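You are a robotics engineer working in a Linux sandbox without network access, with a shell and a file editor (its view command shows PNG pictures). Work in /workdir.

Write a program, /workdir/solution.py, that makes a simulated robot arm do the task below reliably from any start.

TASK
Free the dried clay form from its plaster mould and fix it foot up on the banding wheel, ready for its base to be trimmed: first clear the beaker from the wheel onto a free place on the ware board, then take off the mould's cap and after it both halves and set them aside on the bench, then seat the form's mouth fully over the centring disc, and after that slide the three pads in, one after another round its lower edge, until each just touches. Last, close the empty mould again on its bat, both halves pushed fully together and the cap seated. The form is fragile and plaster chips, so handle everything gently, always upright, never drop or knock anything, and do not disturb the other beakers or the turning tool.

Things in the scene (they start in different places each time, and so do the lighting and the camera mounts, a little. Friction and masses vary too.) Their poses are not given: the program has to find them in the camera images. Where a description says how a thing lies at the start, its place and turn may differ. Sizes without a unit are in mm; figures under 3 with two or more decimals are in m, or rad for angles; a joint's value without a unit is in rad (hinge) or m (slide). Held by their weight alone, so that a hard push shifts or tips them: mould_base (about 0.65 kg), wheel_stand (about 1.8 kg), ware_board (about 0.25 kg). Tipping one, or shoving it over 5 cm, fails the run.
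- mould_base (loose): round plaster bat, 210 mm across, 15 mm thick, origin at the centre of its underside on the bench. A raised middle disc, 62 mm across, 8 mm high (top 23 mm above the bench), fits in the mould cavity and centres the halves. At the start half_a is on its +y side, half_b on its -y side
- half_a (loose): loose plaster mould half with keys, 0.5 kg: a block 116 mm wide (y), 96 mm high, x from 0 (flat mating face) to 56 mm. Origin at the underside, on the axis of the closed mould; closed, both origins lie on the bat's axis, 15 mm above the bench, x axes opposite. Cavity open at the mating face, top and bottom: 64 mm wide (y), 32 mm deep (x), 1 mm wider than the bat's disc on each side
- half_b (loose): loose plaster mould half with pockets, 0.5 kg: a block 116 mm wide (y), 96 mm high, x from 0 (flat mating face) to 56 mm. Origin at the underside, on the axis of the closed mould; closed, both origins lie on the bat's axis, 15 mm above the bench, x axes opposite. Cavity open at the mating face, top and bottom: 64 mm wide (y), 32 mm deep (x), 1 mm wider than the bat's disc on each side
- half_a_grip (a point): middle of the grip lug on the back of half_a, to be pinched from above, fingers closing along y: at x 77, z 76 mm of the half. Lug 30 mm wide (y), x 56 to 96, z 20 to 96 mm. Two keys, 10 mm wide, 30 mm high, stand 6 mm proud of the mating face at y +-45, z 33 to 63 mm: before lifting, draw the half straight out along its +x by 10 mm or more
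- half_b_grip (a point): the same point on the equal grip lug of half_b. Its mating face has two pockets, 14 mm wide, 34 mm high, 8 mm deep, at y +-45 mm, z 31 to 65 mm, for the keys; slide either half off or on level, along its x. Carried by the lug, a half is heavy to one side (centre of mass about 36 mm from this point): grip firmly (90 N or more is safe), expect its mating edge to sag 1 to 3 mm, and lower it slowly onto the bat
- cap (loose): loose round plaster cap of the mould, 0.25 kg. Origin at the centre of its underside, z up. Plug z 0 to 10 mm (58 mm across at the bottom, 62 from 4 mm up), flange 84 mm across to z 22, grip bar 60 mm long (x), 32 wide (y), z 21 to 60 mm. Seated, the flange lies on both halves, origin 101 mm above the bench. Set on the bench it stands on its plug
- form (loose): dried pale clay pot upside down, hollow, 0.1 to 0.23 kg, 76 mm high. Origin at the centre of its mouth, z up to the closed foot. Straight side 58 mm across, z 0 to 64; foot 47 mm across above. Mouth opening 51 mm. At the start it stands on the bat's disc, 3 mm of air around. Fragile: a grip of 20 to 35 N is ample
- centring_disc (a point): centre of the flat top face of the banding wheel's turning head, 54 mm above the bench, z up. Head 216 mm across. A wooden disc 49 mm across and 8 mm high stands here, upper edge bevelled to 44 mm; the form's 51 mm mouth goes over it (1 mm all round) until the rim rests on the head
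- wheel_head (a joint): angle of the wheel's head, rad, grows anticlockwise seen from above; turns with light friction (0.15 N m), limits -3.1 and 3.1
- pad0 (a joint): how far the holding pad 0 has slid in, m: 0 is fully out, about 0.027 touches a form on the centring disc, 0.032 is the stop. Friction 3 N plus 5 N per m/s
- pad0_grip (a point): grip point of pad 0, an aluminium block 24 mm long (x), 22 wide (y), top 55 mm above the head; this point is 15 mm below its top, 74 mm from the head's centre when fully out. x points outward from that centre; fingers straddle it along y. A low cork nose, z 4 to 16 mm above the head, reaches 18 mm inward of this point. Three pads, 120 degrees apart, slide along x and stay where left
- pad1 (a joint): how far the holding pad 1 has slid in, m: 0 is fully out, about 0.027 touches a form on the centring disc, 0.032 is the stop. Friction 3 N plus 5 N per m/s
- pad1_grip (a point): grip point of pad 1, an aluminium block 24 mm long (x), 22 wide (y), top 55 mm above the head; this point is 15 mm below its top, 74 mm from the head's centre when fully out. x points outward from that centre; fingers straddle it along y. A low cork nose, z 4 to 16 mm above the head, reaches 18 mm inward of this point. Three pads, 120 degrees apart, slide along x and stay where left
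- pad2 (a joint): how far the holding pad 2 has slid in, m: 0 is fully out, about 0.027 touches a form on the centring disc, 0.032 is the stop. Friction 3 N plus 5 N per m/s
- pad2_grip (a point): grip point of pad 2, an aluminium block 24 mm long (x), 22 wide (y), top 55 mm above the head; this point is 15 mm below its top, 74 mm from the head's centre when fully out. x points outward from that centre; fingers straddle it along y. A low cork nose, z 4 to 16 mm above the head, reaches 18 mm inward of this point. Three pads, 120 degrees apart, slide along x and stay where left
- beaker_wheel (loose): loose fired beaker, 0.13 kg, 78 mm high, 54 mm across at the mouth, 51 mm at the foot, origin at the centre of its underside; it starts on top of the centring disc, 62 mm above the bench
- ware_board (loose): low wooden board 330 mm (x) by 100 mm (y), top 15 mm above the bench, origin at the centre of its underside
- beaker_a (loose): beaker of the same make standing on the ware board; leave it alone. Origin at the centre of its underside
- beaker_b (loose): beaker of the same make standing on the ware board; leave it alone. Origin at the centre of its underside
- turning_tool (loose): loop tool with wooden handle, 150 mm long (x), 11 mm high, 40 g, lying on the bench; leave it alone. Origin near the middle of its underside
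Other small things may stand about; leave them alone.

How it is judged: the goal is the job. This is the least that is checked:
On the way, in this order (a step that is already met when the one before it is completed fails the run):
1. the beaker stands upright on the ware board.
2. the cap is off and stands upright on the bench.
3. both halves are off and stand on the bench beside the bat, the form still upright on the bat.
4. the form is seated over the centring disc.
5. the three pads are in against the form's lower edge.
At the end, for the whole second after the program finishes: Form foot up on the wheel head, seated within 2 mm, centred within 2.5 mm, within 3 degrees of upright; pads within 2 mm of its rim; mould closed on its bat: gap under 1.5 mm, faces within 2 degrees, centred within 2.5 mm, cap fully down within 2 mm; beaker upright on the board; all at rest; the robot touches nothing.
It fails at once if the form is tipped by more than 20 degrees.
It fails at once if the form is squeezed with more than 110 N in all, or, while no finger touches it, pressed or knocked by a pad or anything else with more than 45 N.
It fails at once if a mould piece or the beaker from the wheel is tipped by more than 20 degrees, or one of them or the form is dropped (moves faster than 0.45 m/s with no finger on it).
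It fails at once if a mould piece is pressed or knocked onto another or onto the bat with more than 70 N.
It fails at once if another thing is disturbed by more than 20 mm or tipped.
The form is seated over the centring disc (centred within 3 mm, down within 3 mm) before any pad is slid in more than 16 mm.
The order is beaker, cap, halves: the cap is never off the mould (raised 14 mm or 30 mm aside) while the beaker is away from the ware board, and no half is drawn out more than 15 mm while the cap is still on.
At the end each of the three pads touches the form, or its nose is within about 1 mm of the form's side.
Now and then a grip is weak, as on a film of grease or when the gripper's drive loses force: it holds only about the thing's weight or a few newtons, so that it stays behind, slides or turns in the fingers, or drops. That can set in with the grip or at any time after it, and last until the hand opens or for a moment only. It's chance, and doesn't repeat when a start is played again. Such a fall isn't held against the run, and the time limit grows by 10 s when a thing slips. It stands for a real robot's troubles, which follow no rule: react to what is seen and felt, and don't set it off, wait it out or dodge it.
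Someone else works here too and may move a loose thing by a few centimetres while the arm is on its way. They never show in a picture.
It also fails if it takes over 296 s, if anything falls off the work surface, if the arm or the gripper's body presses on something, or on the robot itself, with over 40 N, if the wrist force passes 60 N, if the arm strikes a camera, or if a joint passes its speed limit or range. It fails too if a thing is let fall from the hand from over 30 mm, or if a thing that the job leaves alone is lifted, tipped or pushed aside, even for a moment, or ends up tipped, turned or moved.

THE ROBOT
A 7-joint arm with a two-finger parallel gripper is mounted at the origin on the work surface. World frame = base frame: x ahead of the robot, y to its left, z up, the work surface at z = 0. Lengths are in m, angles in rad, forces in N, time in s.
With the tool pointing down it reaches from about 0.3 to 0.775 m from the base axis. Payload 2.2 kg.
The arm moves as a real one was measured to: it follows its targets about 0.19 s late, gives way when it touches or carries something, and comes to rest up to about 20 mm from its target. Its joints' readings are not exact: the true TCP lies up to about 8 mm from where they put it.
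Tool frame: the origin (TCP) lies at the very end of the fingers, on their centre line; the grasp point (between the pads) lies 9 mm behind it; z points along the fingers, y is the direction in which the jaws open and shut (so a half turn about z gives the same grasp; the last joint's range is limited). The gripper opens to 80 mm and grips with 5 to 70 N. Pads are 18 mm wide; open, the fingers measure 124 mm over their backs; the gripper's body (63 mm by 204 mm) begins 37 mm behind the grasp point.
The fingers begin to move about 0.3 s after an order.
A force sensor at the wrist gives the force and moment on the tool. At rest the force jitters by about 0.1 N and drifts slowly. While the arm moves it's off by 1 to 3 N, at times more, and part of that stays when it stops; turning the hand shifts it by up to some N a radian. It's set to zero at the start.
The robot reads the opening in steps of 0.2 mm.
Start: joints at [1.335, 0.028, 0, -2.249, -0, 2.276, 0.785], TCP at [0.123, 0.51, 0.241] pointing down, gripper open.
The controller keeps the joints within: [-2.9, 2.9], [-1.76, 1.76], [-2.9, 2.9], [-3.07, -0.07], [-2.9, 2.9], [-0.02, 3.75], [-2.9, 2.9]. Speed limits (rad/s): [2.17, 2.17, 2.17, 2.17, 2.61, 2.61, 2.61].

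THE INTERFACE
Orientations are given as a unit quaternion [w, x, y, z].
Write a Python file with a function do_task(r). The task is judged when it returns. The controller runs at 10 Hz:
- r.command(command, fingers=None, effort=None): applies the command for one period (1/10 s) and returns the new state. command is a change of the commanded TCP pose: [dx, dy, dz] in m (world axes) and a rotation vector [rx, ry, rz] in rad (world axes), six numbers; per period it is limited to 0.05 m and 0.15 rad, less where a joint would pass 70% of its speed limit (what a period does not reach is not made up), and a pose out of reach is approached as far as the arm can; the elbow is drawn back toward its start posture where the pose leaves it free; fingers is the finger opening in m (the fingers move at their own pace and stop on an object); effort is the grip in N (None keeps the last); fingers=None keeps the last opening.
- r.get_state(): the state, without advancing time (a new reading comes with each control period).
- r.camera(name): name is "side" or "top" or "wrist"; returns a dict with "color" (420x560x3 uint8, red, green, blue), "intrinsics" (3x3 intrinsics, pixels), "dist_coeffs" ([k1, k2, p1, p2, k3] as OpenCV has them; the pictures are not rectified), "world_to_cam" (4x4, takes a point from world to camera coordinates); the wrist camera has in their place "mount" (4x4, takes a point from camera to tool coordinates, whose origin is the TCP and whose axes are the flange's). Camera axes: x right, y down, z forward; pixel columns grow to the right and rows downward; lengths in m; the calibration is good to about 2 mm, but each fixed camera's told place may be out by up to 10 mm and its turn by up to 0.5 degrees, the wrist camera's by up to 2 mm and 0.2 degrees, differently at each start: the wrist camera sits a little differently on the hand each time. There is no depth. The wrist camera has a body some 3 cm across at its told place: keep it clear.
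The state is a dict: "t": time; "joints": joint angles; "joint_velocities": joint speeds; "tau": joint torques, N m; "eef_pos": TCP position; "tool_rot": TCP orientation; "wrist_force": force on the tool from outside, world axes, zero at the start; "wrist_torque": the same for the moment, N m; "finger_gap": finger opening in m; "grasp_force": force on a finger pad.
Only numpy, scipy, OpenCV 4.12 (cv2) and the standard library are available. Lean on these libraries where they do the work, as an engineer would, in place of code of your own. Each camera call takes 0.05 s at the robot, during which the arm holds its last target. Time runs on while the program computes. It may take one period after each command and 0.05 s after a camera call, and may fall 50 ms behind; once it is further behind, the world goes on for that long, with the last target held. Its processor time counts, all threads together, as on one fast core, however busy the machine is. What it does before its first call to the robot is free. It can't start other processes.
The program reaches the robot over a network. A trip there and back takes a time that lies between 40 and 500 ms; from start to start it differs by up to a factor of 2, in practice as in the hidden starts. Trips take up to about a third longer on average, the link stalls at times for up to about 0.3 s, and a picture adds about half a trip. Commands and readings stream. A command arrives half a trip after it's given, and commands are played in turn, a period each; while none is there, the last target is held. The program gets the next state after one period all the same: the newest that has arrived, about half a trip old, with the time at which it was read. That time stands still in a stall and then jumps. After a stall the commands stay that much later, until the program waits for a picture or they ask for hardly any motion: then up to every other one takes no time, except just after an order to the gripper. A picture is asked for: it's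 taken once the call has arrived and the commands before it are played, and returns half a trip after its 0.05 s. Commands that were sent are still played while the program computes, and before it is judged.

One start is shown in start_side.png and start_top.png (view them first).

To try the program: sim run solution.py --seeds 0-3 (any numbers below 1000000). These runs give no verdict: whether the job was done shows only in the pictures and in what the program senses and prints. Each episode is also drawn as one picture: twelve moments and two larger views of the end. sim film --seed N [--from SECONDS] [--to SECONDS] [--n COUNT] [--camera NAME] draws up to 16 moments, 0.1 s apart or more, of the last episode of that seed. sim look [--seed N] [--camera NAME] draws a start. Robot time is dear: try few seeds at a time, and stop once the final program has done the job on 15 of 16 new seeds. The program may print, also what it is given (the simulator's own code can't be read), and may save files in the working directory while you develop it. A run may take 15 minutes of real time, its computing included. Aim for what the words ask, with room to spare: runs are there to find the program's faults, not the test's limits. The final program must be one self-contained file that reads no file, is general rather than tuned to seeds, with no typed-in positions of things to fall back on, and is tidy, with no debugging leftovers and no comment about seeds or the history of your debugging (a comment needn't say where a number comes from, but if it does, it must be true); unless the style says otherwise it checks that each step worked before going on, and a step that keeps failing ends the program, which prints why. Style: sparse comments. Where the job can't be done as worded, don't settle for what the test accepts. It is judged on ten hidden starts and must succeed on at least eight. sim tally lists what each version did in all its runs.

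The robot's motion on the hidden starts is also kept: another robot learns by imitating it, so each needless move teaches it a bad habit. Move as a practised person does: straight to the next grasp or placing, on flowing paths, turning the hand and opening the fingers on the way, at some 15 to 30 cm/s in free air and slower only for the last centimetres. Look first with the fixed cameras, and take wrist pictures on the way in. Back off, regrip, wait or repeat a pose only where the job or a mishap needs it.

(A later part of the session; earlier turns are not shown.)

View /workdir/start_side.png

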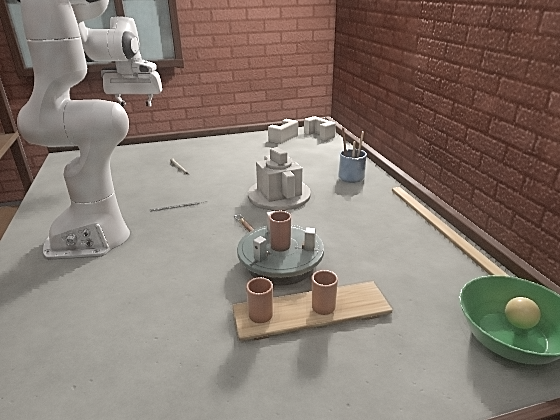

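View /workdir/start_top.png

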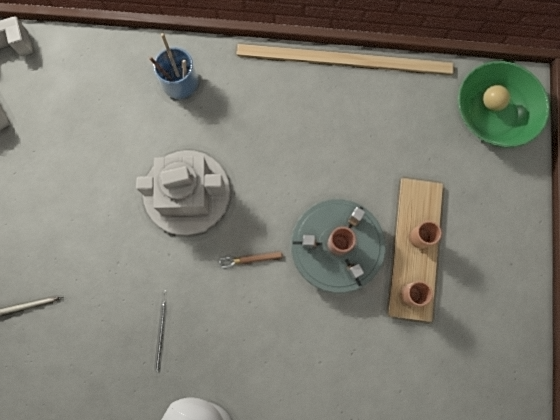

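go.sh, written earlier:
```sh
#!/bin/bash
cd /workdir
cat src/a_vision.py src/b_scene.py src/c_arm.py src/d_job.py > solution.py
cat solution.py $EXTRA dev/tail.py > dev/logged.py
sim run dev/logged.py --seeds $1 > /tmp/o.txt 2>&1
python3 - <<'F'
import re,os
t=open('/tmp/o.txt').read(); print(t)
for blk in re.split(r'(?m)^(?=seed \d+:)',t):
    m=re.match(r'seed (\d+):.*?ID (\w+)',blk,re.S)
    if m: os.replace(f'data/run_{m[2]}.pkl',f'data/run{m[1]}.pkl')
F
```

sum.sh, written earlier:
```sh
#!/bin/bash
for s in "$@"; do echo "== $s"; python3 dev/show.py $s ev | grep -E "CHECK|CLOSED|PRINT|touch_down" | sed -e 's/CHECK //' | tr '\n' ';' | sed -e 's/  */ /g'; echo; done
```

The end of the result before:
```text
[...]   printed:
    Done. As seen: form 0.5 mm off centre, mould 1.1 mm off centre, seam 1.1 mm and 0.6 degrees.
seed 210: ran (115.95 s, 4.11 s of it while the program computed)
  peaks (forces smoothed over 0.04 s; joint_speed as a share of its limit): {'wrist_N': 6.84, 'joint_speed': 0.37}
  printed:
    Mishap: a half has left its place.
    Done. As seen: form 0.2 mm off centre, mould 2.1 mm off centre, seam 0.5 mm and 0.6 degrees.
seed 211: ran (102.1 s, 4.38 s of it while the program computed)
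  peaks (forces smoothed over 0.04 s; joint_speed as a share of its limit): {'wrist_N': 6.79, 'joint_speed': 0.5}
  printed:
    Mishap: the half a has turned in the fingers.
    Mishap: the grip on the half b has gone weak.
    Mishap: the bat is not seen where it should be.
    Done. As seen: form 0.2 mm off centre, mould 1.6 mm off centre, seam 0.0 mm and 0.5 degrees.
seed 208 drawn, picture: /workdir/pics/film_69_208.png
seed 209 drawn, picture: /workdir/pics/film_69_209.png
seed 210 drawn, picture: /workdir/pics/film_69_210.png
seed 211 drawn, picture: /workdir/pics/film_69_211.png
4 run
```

```bash
cd /workdir && sim film --seed 210 --from 82 --to 114 --n 16 --camera wrist
```

View /tmp/ends.png

```text
picture: /workdir/pics/part_2_210.png
```

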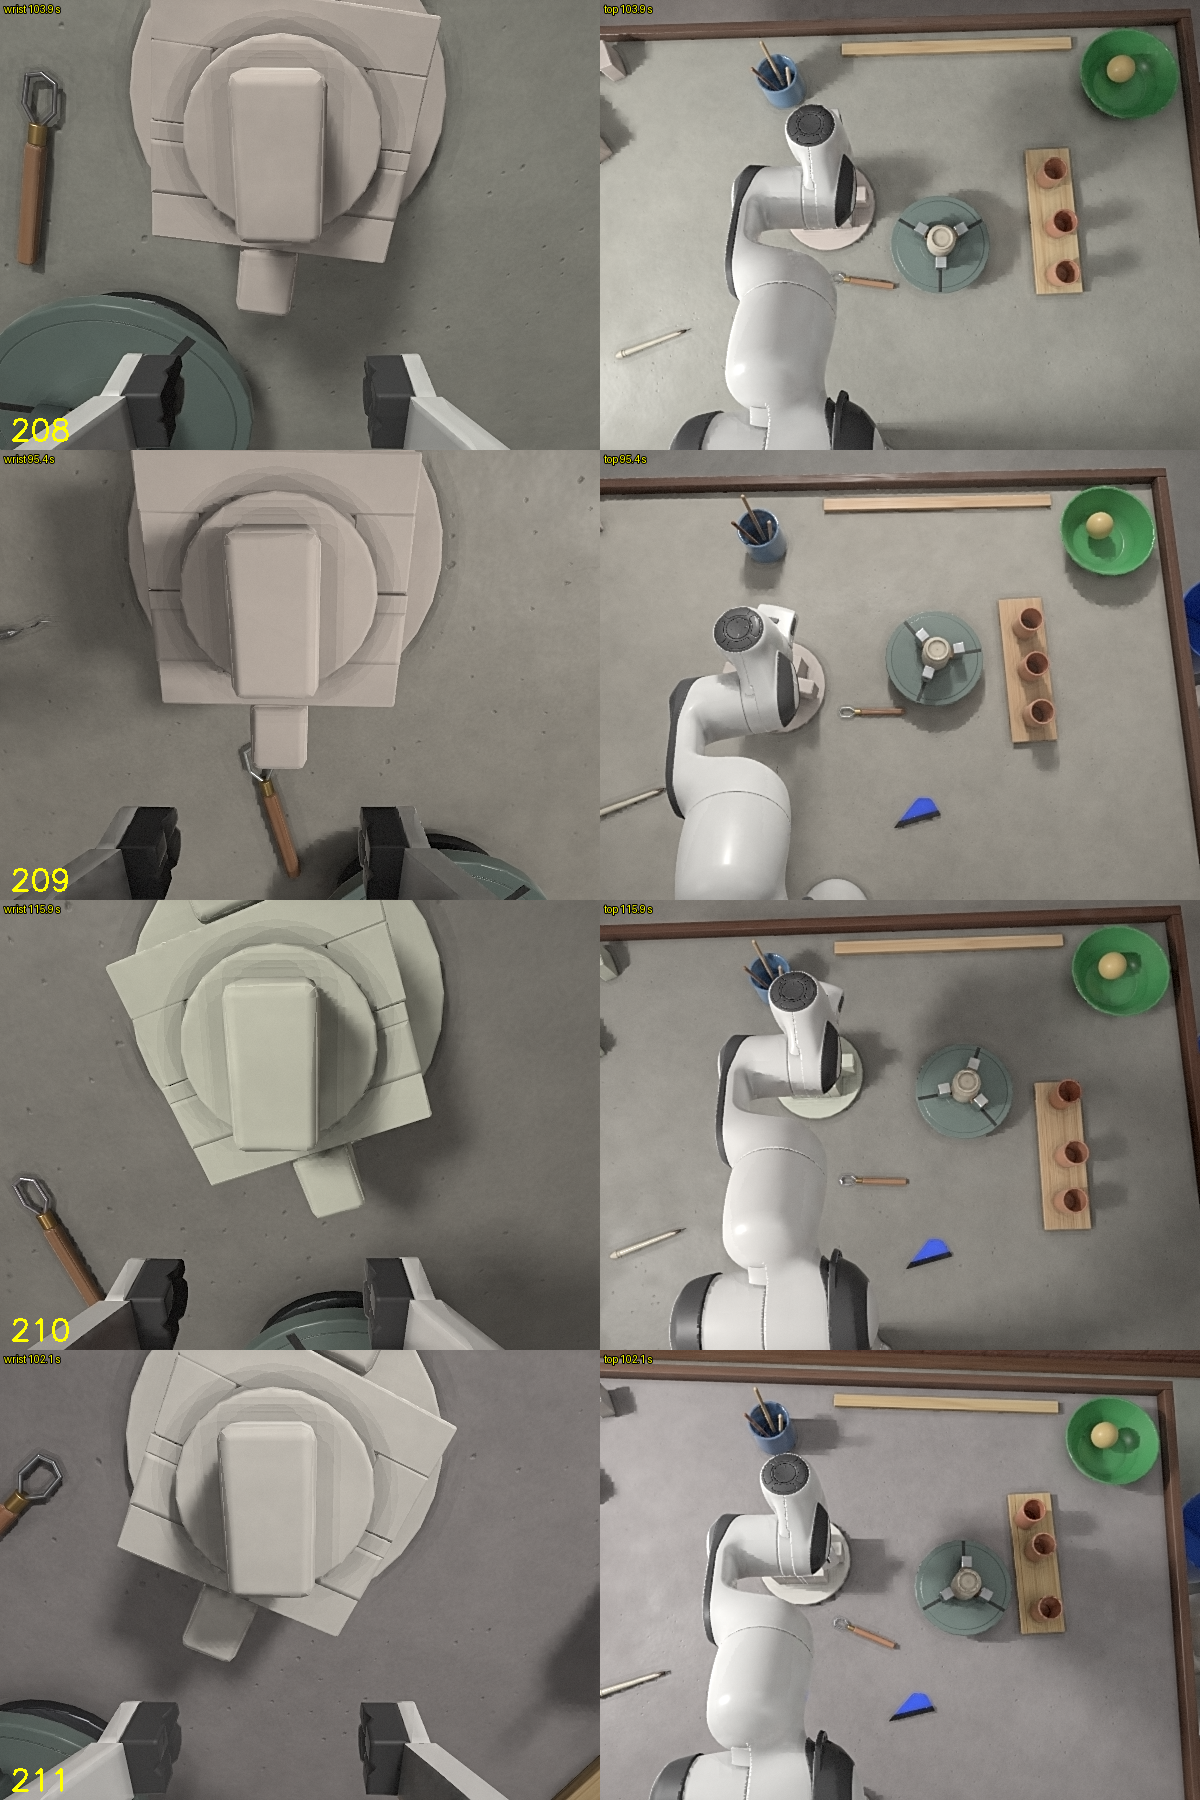

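View /workdir/pics/part_2_210.png

```bash
cd /workdir && cat src/a_vision.py; cat dev/go.sh dev/sum.sh; ls dev data; sim tally | tail -30
```

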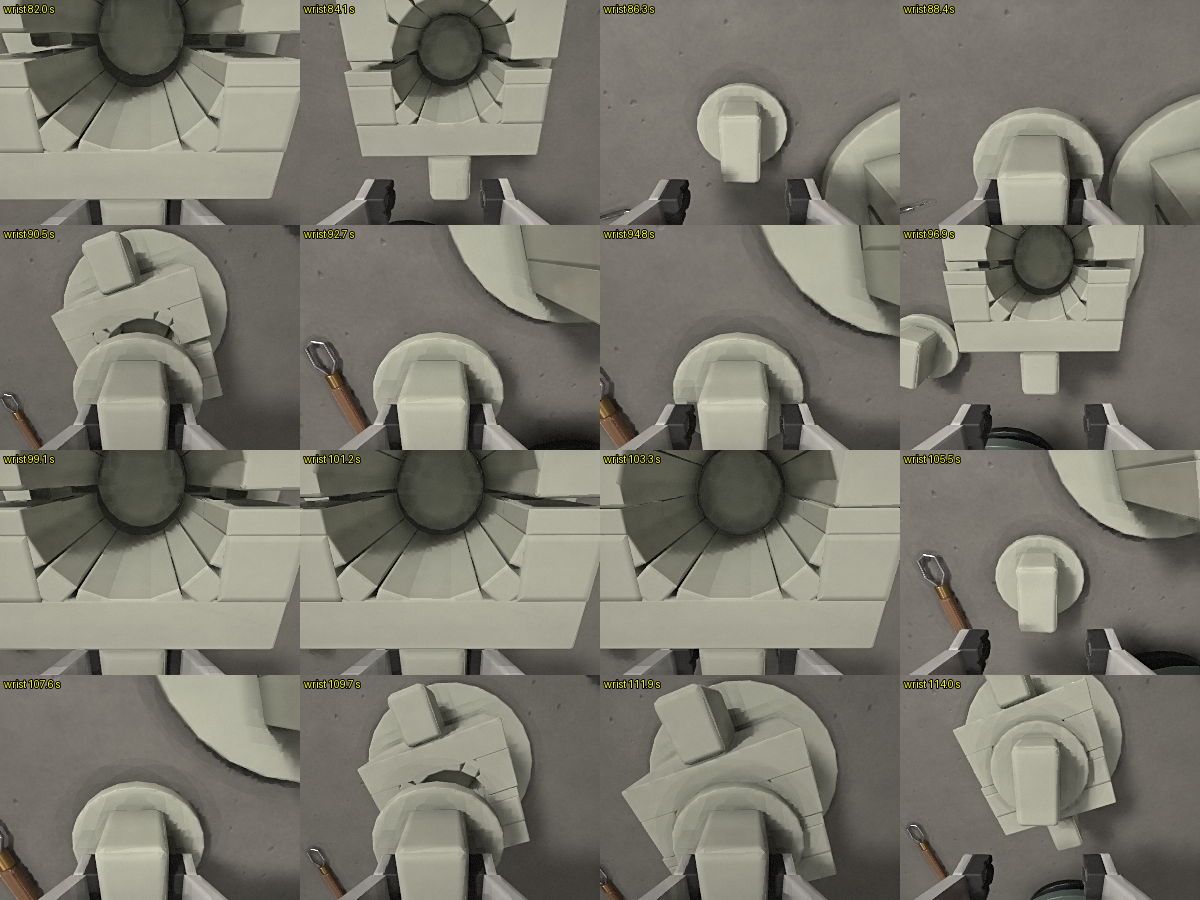

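```text
"""Unmould a clay form, fix it on the banding wheel and close the mould again.

Things are found by fitting their known shapes to picture edges, first in the top camera and then
in the wrist camera on the way in. Poses are 4x4 matrices in the frame of the arm's own readings.
"""
from collections import Counter, deque, namedtuple
from itertools import product

import cv2
import numpy as np
from scipy.ndimage import convolve1d, maximum_filter
from scipy.optimize import brentq
from scipy.spatial.transform import Rotation

cv2.setNumThreads(1)
MM = 1e-3
DEG = np.pi / 180
THIRD = 2 * np.pi / 3
UP = np.array([0.0, 0.0, 1.0])


class Failure(Exception):
    """The job cannot go on."""


class Mishap(Exception):
    """A step went wrong and may be tried again."""


class Blocked(Mishap):
    """Something keeps a load from its place."""


class Slip(Mishap):
    """The grip has failed."""


# ---------------------------------------------------------------- geometry

def pose(x=0.0, y=0.0, z=0.0, yaw=0.0):
    c, s = np.cos(yaw), np.sin(yaw)
    return np.array([[c, -s, 0, x], [s, c, 0, y], [0, 0, 1, z], [0, 0, 0, 1.0]])


def yaw_of(T):
    return np.arctan2(T[1, 0], T[0, 0])


def tilt_of(T):
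    return np.arccos(min(abs(T[2, 2]), 1.0))


def wrap(angle, period=2 * np.pi):
    return (angle + period / 2) % period - period / 2


def apply(T, points):
    return points @ T[:3, :3].T + T[:3, 3]


def unit(v):
    return v / (np.linalg.norm(v, axis=-1, keepdims=True) + 1e-12)


def moved(T, twist):
    """T shifted by twist[:3] and turned about its origin by twist[3:], both in world axes."""
    out = T.copy()
    out[:3, 3] += twist[:3]
    if len(twist) > 3:
        out[:3, :3] = cv2.Rodrigues(np.array(twist[3:], float))[0] @ T[:3, :3]
    return out


def twist_to(goal, start):
    turn = Rotation.from_matrix(goal[:3, :3] @ start[:3, :3].T).as_rotvec()
    return np.r_[goal[:3, 3] - start[:3, 3], turn]


def relative(T, base):
    return np.linalg.inv(base) @ T


def levelled(T):
    return pose(*T[:3, 3], yaw_of(T))


def apart(A, B):
    return np.linalg.norm(A[:2, 3] - B[:2, 3])


# ---------------------------------------------------------------- shapes, given in mm

SPACING = 3.5


def edge_rows(core, tangent, face1, face2, rounding=0.0):
    """Edge samples, one a row: point, direction, the two face normals, rounding radius."""
    core = np.asarray(core, float) * MM
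    return np.column_stack([core, *(np.broadcast_to(v, core.shape) for v in (tangent, face1, face2)),
                            np.full(len(core), rounding * MM)])


def line(a, b, face1=UP, face2=UP, rounding=0.0, spacing=SPACING):
    a, b = np.array(a, float), np.array(b, float)
    count = max(int(np.linalg.norm(b - a) / spacing), 1)
    share = (np.arange(count)[:, None] + 0.5) / count
    return edge_rows(a + share * (b - a), unit(b - a), face1, face2, rounding)


def ring(radius, z, face=UP, side=0, rounding=0.0):
    angle = np.linspace(0, 2 * np.pi, int(2 * np.pi * radius / SPACING), endpoint=False)
    out = np.column_stack([np.cos(angle), np.sin(angle), 0 * angle])
    core = out * (radius - rounding) + UP * z - face * rounding
    return edge_rows(core, np.cross(UP, out), face, out * side if side else face, rounding)


class Box:
    def __init__(self, x, y, z, rounding=0.5):
        span = np.sort(np.array([x, y, z], float))
        self.block = np.r_[span[:2].mean(1), np.ptp(span[:2], axis=1) / 2, 0, span[2, 0]] * MM
        axes, rows = np.eye(3), []
        core = span + [rounding, -rounding]
        for k, p, q in product(range(3), (0, 1), (0, 1)):
            i, j = (k + 1) % 3, (k + 2) % 3
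            base = axes[i] * core[i, p] + axes[j] * core[j, q]
            rows.append(line(base + axes[k] * core[k, 0], base + axes[k] * core[k, 1],
                             axes[i] * (2 * p - 1), axes[j] * (2 * q - 1), rounding))
        self.edges = np.vstack(rows)
        self.normals = np.vstack([axes, -axes])
        self.limits = (np.r_[span[:, 1], -span[:, 0]] - 0.5 - 0.3 * rounding) * MM

    def contour(self, eye):
        return self.edges


class Round:
    def __init__(self, radii, z, rounding=0.5):
        (r0, r1), (z0, z1) = self.radii, self.z = np.broadcast_to(radii, 2), z
        self.block = np.array([0, 0, 0, 0, max(r0, r1), z0]) * MM
        self.edges = np.vstack([ring(r0, z0, -UP, 1, rounding), ring(r1, z1, UP, 1, rounding)])
        angle = np.arange(24) * np.pi / 12
        slope = (r1 - r0) / (z1 - z0)
        sides = np.column_stack([np.cos(angle), np.sin(angle), np.full(24, -slope)])
        self.normals = np.vstack([sides, UP, -UP])
        self.limits = (np.r_[np.full(24, 0.99 * r0 - slope * z0), z1, -z0] - 0.5 - 0.3 * rounding) * MM

    def contour(self, eye):
        (r0, r1), (z0, z1) = self.radii, self.z
        across, rows = np.hypot(*eye[:2]) / MM, [self.edges]
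        reach = r0 + (r1 - r0) / (z1 - z0) * (eye[2] / MM - z0)
        if across > abs(reach) and z1 - z0 > 20:
            for angle in np.arctan2(eye[1], eye[0]) + np.array([1, -1]) * np.arccos(reach / across):
                out = np.array([np.cos(angle), np.sin(angle), 0])
                rows.append(line(out * r0 + UP * z0, out * r1 + UP * z1, unit(eye), unit(eye)))
        return np.vstack(rows)


# Where the fingertips go and where the weight acts (thing's frame), sizes in m, forces in N.
Grip = namedtuple("Grip", "x z width opening effort weight centre")


class Thing:
    """A rigid shape with its latest known pose; `turn` is the period of its symmetry, 0 if round."""

    def __init__(self, name, solids, marks=(), turn=0.0, grip=None):
        self.name, self.solids, self.marks, self.turn, self.grip = name, solids, list(marks), turn, grip
        self.pose = np.eye(4)
        self.hull = np.vstack([s.edges[::2, :3] for s in solids]) if solids else None
        self.grip_depth = self.hull[:, 2].max() - grip.z if grip else None

    def contour(self, eye):
        """World points and directions of the edges that face the eye."""
        eye = apply(np.linalg.inv(self.pose), eye)
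        rows = np.vstack([s.contour(eye) for s in self.solids] + self.marks)
        core, tangent, face1, face2, rounding = np.split(rows, [3, 6, 9, 12], axis=1)
        sight = eye - core
        seen1, seen2 = (sight * face1).sum(1) > 0, (sight * face2).sum(1) > 0
        middle, grazing = unit(face1 + face2), unit(np.cross(tangent, sight))
        grazing *= np.sign((grazing * middle).sum(1, keepdims=True))
        points = core + rounding * np.where((seen1 != seen2)[:, None], grazing, middle)
        keep = np.where(rounding[:, 0] > 2 * MM, seen1 != seen2, seen1 | seen2)  # blunt edges show only in outline
        return apply(self.pose, points[keep]), tangent[keep] @ self.pose[:3, :3].T

    def hides(self, eye, points):
        back = np.linalg.inv(self.pose)
        eye = apply(back, eye)
        rays, hidden = apply(back, points) - eye, np.zeros(len(points), bool)
        for solid in self.solids:
            rate = solid.normals @ rays.T
            cut = (solid.limits - solid.normals @ eye)[:, None] / np.where(rate == 0, 1e-12, rate)
            hidden |= np.where(rate < 0, cut, 0).max(0) < np.where(rate < 0, 1, np.minimum(cut, 1)).min(0)
        return hidden


def make_beaker(name):
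    return Thing(name, [Round((25.3, 27), (0, 78), 1)], [ring(23.6, 78)],
                 grip=Grip(0.0, 0.055, 0.0535, 0.08, 25, 1.3, 0.0))


def make_half(name, keyed):
    solids, marks = [Box((33, 56), (-58, 58), (0, 96)), Box((56, 95.5), (-14.6, 14.6), (20, 95.3), 2.5)], []
    for s in (1, -1):
        solids.append(Box((0, 33), (32.3 * s, 58 * s), (0, 96)))
        if keyed:
            solids.append(Box((-6, 0), (40 * s, 50 * s), (33, 63)))
        else:
            marks.append(line((8, 33 * s, 96), (8, 58 * s, 96)))
    for solid in solids:
        x, y, z = solid.edges[:, :3].T / MM
        solid.edges = solid.edges[(abs(y) > 34) | (x < 2) | (x > 40) | (z > 95)]
    angles = np.radians(np.arange(-78.75, 80, 22.5))
    corners = 32.6 * np.column_stack([np.cos(angles), np.sin(angles), 0 * angles])
    for a, b in zip(corners, corners[1:]):
        marks.append(line(a, b, -unit(a + b), -UP))
    for corner in corners[[1, 2, 5, 6]]:
        marks.append(line(corner, corner + 95 * UP, -unit(corner), -unit(corner), spacing=7))
    return Thing(name, solids, marks, 2 * np.pi, Grip(0.075, 0.067, 0.03, 0.054, 70, 4.9, 0.041))


def make_wheel():
    marks = [ring(97, 53.5)]
    for k in range(3):
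        corners = apply(pose(yaw=k * THIRD), np.array([[36.5, 4, 54], [105.5, 4, 54], [105.5, -4, 54], [36.5, -4, 54]]))
        marks += [line(corners[i - 1], corners[i], spacing=2) for i in range(4)]
    return Thing("wheel", [Round(108, (42, 53.5), 1.5), Round((24.5, 22), (54, 62))], marks, THIRD)


def make_pad(name):
    """A pad whose origin lies on the wheel's axis, at bench level, while it is fully out."""
    return Thing(name, [Box((62, 86), (-11, 11), (55, 109), 1), Box((56, 62), (-10, 10), (58, 70))])


def make_fingertip_marks(gap):
    """The straight edges on the side of the fingertips that the wrist camera sees."""
    inner, marks = gap / MM / 2, []
    for s in (1, -1):
        for a, b in (((9.4, -5), (9.4, -17)), ((14.3, -5), (14.3, -17)), ((1, -3.3), (13, -3.3)),
                     ((10.5, -18.3), (14, -18.3))):
            ends = ([8.8, s * (inner + y), z] for y, z in (a, b))
            marks.append(line(*ends, [1, 0, 0], [1, 0, 0], spacing=0.7))
    return Thing("fingertips", [], marks)


def make_fingers(gap):
    inner, solids = gap / MM / 2, []
    for s in (1, -1):
        solids += [Box((-11, 11), (s * (inner - 1.5), s * (inner + 16)), (-20, 2)),
                   Box((-13, 13), (s * (inner + 6), s * (inner + 29)), (-50, -16))]
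    return Thing("fingers", solids)


# ---------------------------------------------------------------- pictures

class View:
    """One picture, rectified, with the camera's pose and the things that may hide others."""
    BINS = 8

    def __init__(self, shot, camera, blockers):
        self.shot, self.camera, self.blockers = shot, camera, blockers
        self.K = np.array(shot["intrinsics"])
        self.image = cv2.undistort(shot["color"], self.K, np.array(shot["dist_coeffs"]))
        self.size = np.array(self.image.shape[1::-1])
        smooth = cv2.GaussianBlur(self.image.astype(np.float32), (0, 0), 0.7)
        self.gx, self.gy = (cv2.Sobel(smooth, -1, *d, scale=1 / 8) for d in ((1, 0), (0, 1)))
        self.edges = cv2.Canny((self.gx * 16).astype(np.int16), (self.gy * 16).astype(np.int16), 16, 36,
                               L2gradient=True)
        self.distances = None

    def wood_only(self):
        """The same view with bare wood white and all else black, which leaves out the grain."""
        red, green, blue = cv2.split(cv2.GaussianBlur(self.shot["color"], (0, 0), 1.0).astype(np.float32))
        wood = np.uint8((red > 1.3 * blue + 4) & (red - green < 1.6 * (green - blue)) & (red > green)) * 255
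        wood = cv2.GaussianBlur(cv2.medianBlur(wood, 5), (0, 0), 1.0)
        return View({**self.shot, "color": cv2.merge([wood] * 3)}, self.camera, self.blockers)

    def local(self, points):
        return (points - self.camera[:3, 3]) @ self.camera[:3, :3]

    def pixels(self, points):
        local = self.local(points)
        return local[..., :2] / np.maximum(local[..., 2:], 0.01) * self.K[0, 0] + self.K[:2, 2]

    def inside(self, pixels, border=4):
        return ((pixels > border) & (pixels < self.size - 1 - border)).all(-1)

    def outline(self, things, clip=True, others=True):
        """Visible edge points of the things, their unit normals in the picture and their foreshortening."""
        eye = self.camera[:3, 3]
        points, tangents = map(np.vstack, zip(*(t.contour(eye) for t in things)))
        pixels = self.pixels(points)
        along = (self.pixels(points + tangents * MM) - pixels) * self.local(points)[:, 2:] / MM / self.K[0, 0]
        length = np.linalg.norm(along, axis=1)
        keep = (length > 0.25) & (self.inside(pixels) | (not clip))
        for thing in {*things, *(self.blockers if others else ())}:
            keep[keep] = ~thing.hides(eye, points[keep])
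        return points[keep], unit(along[keep, ::-1] * [1, -1]), np.minimum(length[keep], 1)

    def nearest_edges(self, pixels, normals, reach):
        """Offset along each normal to the likeliest edge, and how clear that edge is (0 to 1)."""
        limit = int(reach.max() + 1.5)
        steps = np.arange(-limit, limit + 1)
        grid = (pixels[:, None] + steps[:, None] * normals[:, None]).astype(np.float32)
        gx, gy = (cv2.remap(g, grid, None, cv2.INTER_LINEAR) for g in (self.gx, self.gy))
        nx, ny = np.float32(normals.T[:, :, None, None])
        across, along = (np.sqrt((g * g).mean(2)) for g in (gx * nx + gy * ny, gx * ny - gy * nx))
        before, peak, after = across[:, :-2], across[:, 1:-1], across[:, 2:]
        far = abs(steps[1:-1]) / reach[:, None]
        clear = peak ** 2 / (peak ** 2 + 2.0 ** 2)
        clear *= (peak >= before) & (peak > after) & (peak > 2 * along[:, 1:-1]) & (peak > 0.8) & (far < 1.2)
        best = np.arange(len(pixels)), (clear * peak ** 0.3 * np.exp(-far ** 2)).argmax(1)
        bend = np.maximum(2 * peak[best] - before[best] - after[best], 1e-6)
        return steps[1:-1][best[1]] + np.clip((after - before)[best] / bend / 2, -0.5, 0.5), clear[best]

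    def fit(self, things, spread, reaches=(6, 4, 2, 2), pivot=np.zeros(3)):
        """Move the things, as one body, onto the picture's edges; returns the share that matches.

        `spread` holds the standard deviations of the six pose errors about the pivot, in the first
        thing's frame.
        """
        axes = np.kron(np.eye(2), things[0].pose[:3, :3])
        total, prior = np.zeros(6), axes / np.maximum(spread, 1e-6) ** 2 @ axes.T
        for reach in reaches:
            points, normals, length = self.outline(things)
            if len(points) < 12:
                return 0.0
            local, frame = self.local(points), things[0].pose @ pose(*pivot)
            zoom = np.clip(0.16 / local[:, 2], 1, 3)
            offset, clear = self.nearest_edges(self.pixels(points), normals, reach * zoom)
            slope = np.column_stack([normals, -(normals * local[:, :2]).sum(1) / local[:, 2]])
            slope = slope * self.K[0, 0] / local[:, 2:] @ self.camera[:3, :3].T
            rows, step = np.hstack([slope, np.cross(points - frame[:3, 3], slope)]), np.zeros(6)
            for scale in (1.0, 0.7, 0.5, 0.4, 0.4):
                miss = (offset - rows @ step) / zoom
                weight = 0.4 * clear * length / zoom / (1 + (miss / (scale * reach)) ** 2) ** 2
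                step = np.linalg.solve(rows.T * weight @ rows + prior, rows.T @ (weight * offset) - prior @ total)
            total += step
            shift = moved(frame, step) @ np.linalg.inv(frame)
            for thing in things:
                thing.pose = shift @ thing.pose
        return float(length @ (np.sqrt(clear) * np.exp(-(miss / 1.5) ** 2)) / (length.sum() + 6))

    def fit_from(self, thing, starts, spread, reaches=(5, 3, 2, 2), pivot=np.zeros(3)):
        """The best fit from several starting poses."""
        trials = []
        for thing.pose in starts:
            trials.append((self.fit([thing], spread, reaches, pivot), thing.pose))
        score, thing.pose = max(trials, key=lambda trial: trial[0])
        return score

    def edge_distances(self):
        if self.distances is None:
            v, u = np.nonzero(self.edges)
            gx, gy = self.gx[v, u], self.gy[v, u]
            angle = np.arctan2(2 * (gx * gy).sum(1), (gx * gx - gy * gy).sum(1)) / 2
            free = np.ones((self.BINS, *self.edges.shape), np.uint8)
            for k in (0, 1):
                free[(np.floor(angle / np.pi * self.BINS).astype(int) + k) % self.BINS, v, u] = 0
            self.distances = np.array([cv2.distanceTransform(f, cv2.DIST_L2, 3) for f in free])
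        return self.distances

    def search_points(self, things):
        """An even choice of outline points and the directions of their normals."""
        points, normals, length = self.outline(things, clip=False)
        if len(points) < 30:
            points, normals, length = self.outline(things, clip=False, others=False)
        pick = np.searchsorted(np.cumsum(length), np.linspace(0, length.sum(), 130, endpoint=False))
        return points[pick], np.arctan2(normals[pick, 1], normals[pick, 0])

    def agreement(self, x, y, z, angles, tolerance):
        """Share of points (camera coordinates, a row for each pose) near an edge of the right direction."""
        scale = np.float32(self.K[0, 0]) / z
        u, v = ((a * scale + np.float32(c + 0.5)).astype(np.int32) for a, c in zip((x, y), self.K[:2, 2]))
        seen = (u >= 0) & (u < self.size[0]) & (v >= 0) & (v < self.size[1])
        bins = np.round(angles / np.pi * self.BINS).astype(np.int32) % self.BINS
        gaps = self.edge_distances().take((bins * self.size[1] + v) * self.size[0] + u, mode="clip")
        return np.where(seen, np.maximum(1 - gaps / scale / np.float32(tolerance), 0), np.float32(0.3)).mean(1)

    def candidates(self, things, span, turn, count):
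        """The best few rigid moves of the things within +-span along x and y and +-turn of yaw."""
        home, start = things[0].pose, [t.pose for t in things]

        def move(x, y, yaw):
            return moved(home, [x, y, 0, 0, 0, yaw]) @ np.linalg.inv(home)

        points = self.outline(things, clip=False, others=False)[0]
        step = max(3.5 * MM, 2 * np.median(self.local(points)[:, 2]) / self.K[0, 0], np.max(span) / 120)
        radius = np.percentile(np.linalg.norm(points[:, :2] - home[:2, 3], axis=1), 75)
        xs, ys, yaws = (np.linspace(-s, s, 2 * int(np.ceil(s / d)) + 1)
                        for s, d in zip((*np.broadcast_to(span, 2), turn), (step, step, 1.4 * step / radius)))
        shifts = np.stack(np.meshgrid(xs, ys, 0, indexing="ij"), -1).reshape(-1, 3) @ self.camera[:3, :3]
        scores = []
        for group in np.array_split(yaws, len(yaws) // 5 + 1):
            for thing, T in zip(things, start):
                thing.pose = move(0, 0, group.mean()) @ T
            points, angles = self.search_points(things)
            for yaw in group - group.mean():
                local = self.local(apply(move(0, 0, yaw), points))
                x, y, z = (a[:, None] + b for a, b in zip(np.float32(shifts.T), np.float32(local.T)))
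                scores.append(self.agreement(x, y, z, angles - yaw, 1.2 * step).reshape(len(xs), len(ys)))
        for thing, T in zip(things, start):
            thing.pose = T
        scores = np.array(scores) - 0.015 * np.hypot(xs[:, None], ys) / (np.max(span) + MM)
        peaks = np.argwhere(scores == maximum_filter(scores, 5))
        peaks = peaks[np.argsort(-scores[tuple(peaks.T)])[:count]]
        return [move(xs[i], ys[j], yaws[k]) for k, i, j in peaks]

    def likeliest(self, thing, moves, count):
        """The poses, among the given rigid moves of the thing, that best match the picture."""
        points, angles = self.search_points([thing])
        local = self.local(points @ moves[:, :3, :3].transpose(0, 2, 1) + moves[:, None, :3, 3])
        scores = self.agreement(*np.float32(local).transpose(2, 0, 1), angles, 2.5 * MM)
        return list(moves[np.argsort(-scores)[:count]] @ thing.pose)

    def find(self, things, span, turn, spread, count=3, judge=None):
        """Search round the things' poses and leave them at the best match; returns its score."""
        start = [t.pose for t in things]
        best = 0.0, start
        for shift in [np.eye(4), *self.candidates(things, span, turn, count)]:
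            for thing, T in zip(things, start):
                thing.pose = shift @ T
            score = self.fit(things, spread) * (judge() if judge else 1.0)
            score -= 0.02 * apart(things[0].pose, start[0]) / (np.max(span) + 0.01)
            score -= 0.02 * abs(yaw_of(relative(things[0].pose, start[0]))) / (turn + 0.1)
            if score > best[0]:
                best = score, [t.pose for t in things]
        for thing, T in zip(things, best[1]):
            thing.pose = T
        return best[0]

    def colour(self, points):
        pixels = np.clip(np.round(self.pixels(points)).astype(int), 0, self.size - 1)
        return np.median(self.image[pixels[:, 1], pixels[:, 0]], axis=0) + 1.0
#!/bin/bash
cd /workdir
cat src/a_vision.py src/b_scene.py src/c_arm.py src/d_job.py > solution.py
cat solution.py $EXTRA dev/tail.py > dev/logged.py
sim run dev/logged.py --seeds $1 > /tmp/o.txt 2>&1
python3 - <<'F'
import re,os
t=open('/tmp/o.txt').read(); print(t)
for blk in re.split(r'(?m)^(?=seed \d+:)',t):
    m=re.match(r'seed (\d+):.*?ID (\w+)',blk,re.S)
    if m: os.replace(f'data/run_{m[2]}.pkl',f'data/run{m[1]}.pkl')
F
#!/bin/bash
for s in "$@"; do echo "== $s"; python3 dev/show.py $s ev | grep -E "CHECK|CLOSED|PRINT|touch_down" | sed -e 's/CHECK //' | tr '\n' ';' | sed -e 's/  */ /g'; echo; done
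data:
run0.pkl
run1.pkl
run10.pkl
run100.pkl
run101.pkl
run102.pkl
run103.pkl
run104.pkl
run105.pkl
run11.pkl
run14.pkl
run17.pkl
run2.pkl
run20.pkl
run21.pkl
run3.pkl
run4.pkl
run5.pkl
run6.pkl
run7.pkl
run8.pkl
start0.pkl
start1.pkl
start10.pkl
start11.pkl
start12.pkl
start13.pkl
start14.pkl
start15.pkl
start16.pkl
start17.pkl
start18.pkl
start19.pkl
start2.pkl
start20.pkl
start21.pkl
start22.pkl
start23.pkl
start3.pkl
start4.pkl
start5.pkl
start6.pkl
start7.pkl
start8.pkl
start9.pkl
sysid.pkl

dev:
calib.py
draw.py
ed.py
fake.py
go.sh
grab.py
inj_drop.py
inj_move.py
kin.py
logged.py
plan.py
plot.py
replay.py
show.py
sum.sh
sysid.py
tail.py
versions 1-8: 35 runs
version 9, dev/logged.py: 1 runs, on seeds 3; peak wrist force 12 N, highest fall 0 mm, largest shift of a thing to be left alone 0 mm
version 10, dev/logged.py: 4 runs, on seeds 11,14,17,21; peak wrist force 8 N, highest fall 0 mm, largest shift of a thing to be left alone 0 mm
version 11, dev/logged.py: 3 runs, on seeds 5-6,14; peak wrist force 10 N, highest fall 0 mm, largest shift of a thing to be left alone 0 mm
version 12, dev/logged.py: 1 runs, on seeds 7; peak wrist force 7 N, highest fall 0 mm, largest shift of a thing to be left alone 0 mm
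version 13, dev/logged.py: 1 runs, on seeds 8; peak wrist force 13 N, highest fall 3 mm, largest shift of a thing to be left alone 0 mm
version 14, dev/logged.py: 1 runs, on seeds 7; peak wrist force 18 N, highest fall 0 mm, largest shift of a thing to be left alone 0 mm
version 15, dev/logged.py: 1 runs, on seeds 8; peak wrist force 11 N, highest fall 7 mm, largest shift of a thing to be left alone 0 mm
version 16, dev/logged.py: 1 runs, on seeds 7; peak wrist force 6 N, highest fall 0 mm, largest shift of a thing to be left alone 0 mm
version 17, dev/logged.py: 1 runs, on seeds 8; peak wrist force 7 N, highest fall 0 mm, largest shift of a thing to be left alone 0 mm
version 18, dev/logged.py: 4 runs, on seeds 10,20,100-101; peak wrist force 7 N, highest fall 0 mm, largest shift of a thing to be left alone 0 mm
version 19, dev/logged.py: 4 runs, on seeds 102-105; peak wrist force 8 N, highest fall 0 mm, largest shift of a thing to be left alone 0 mm
version 20, solution.py as it stands: 12 runs, on seeds 200-211; peak wrist force 8 N, highest fall 0 mm, largest shift of a thing to be left alone 0 mm
```

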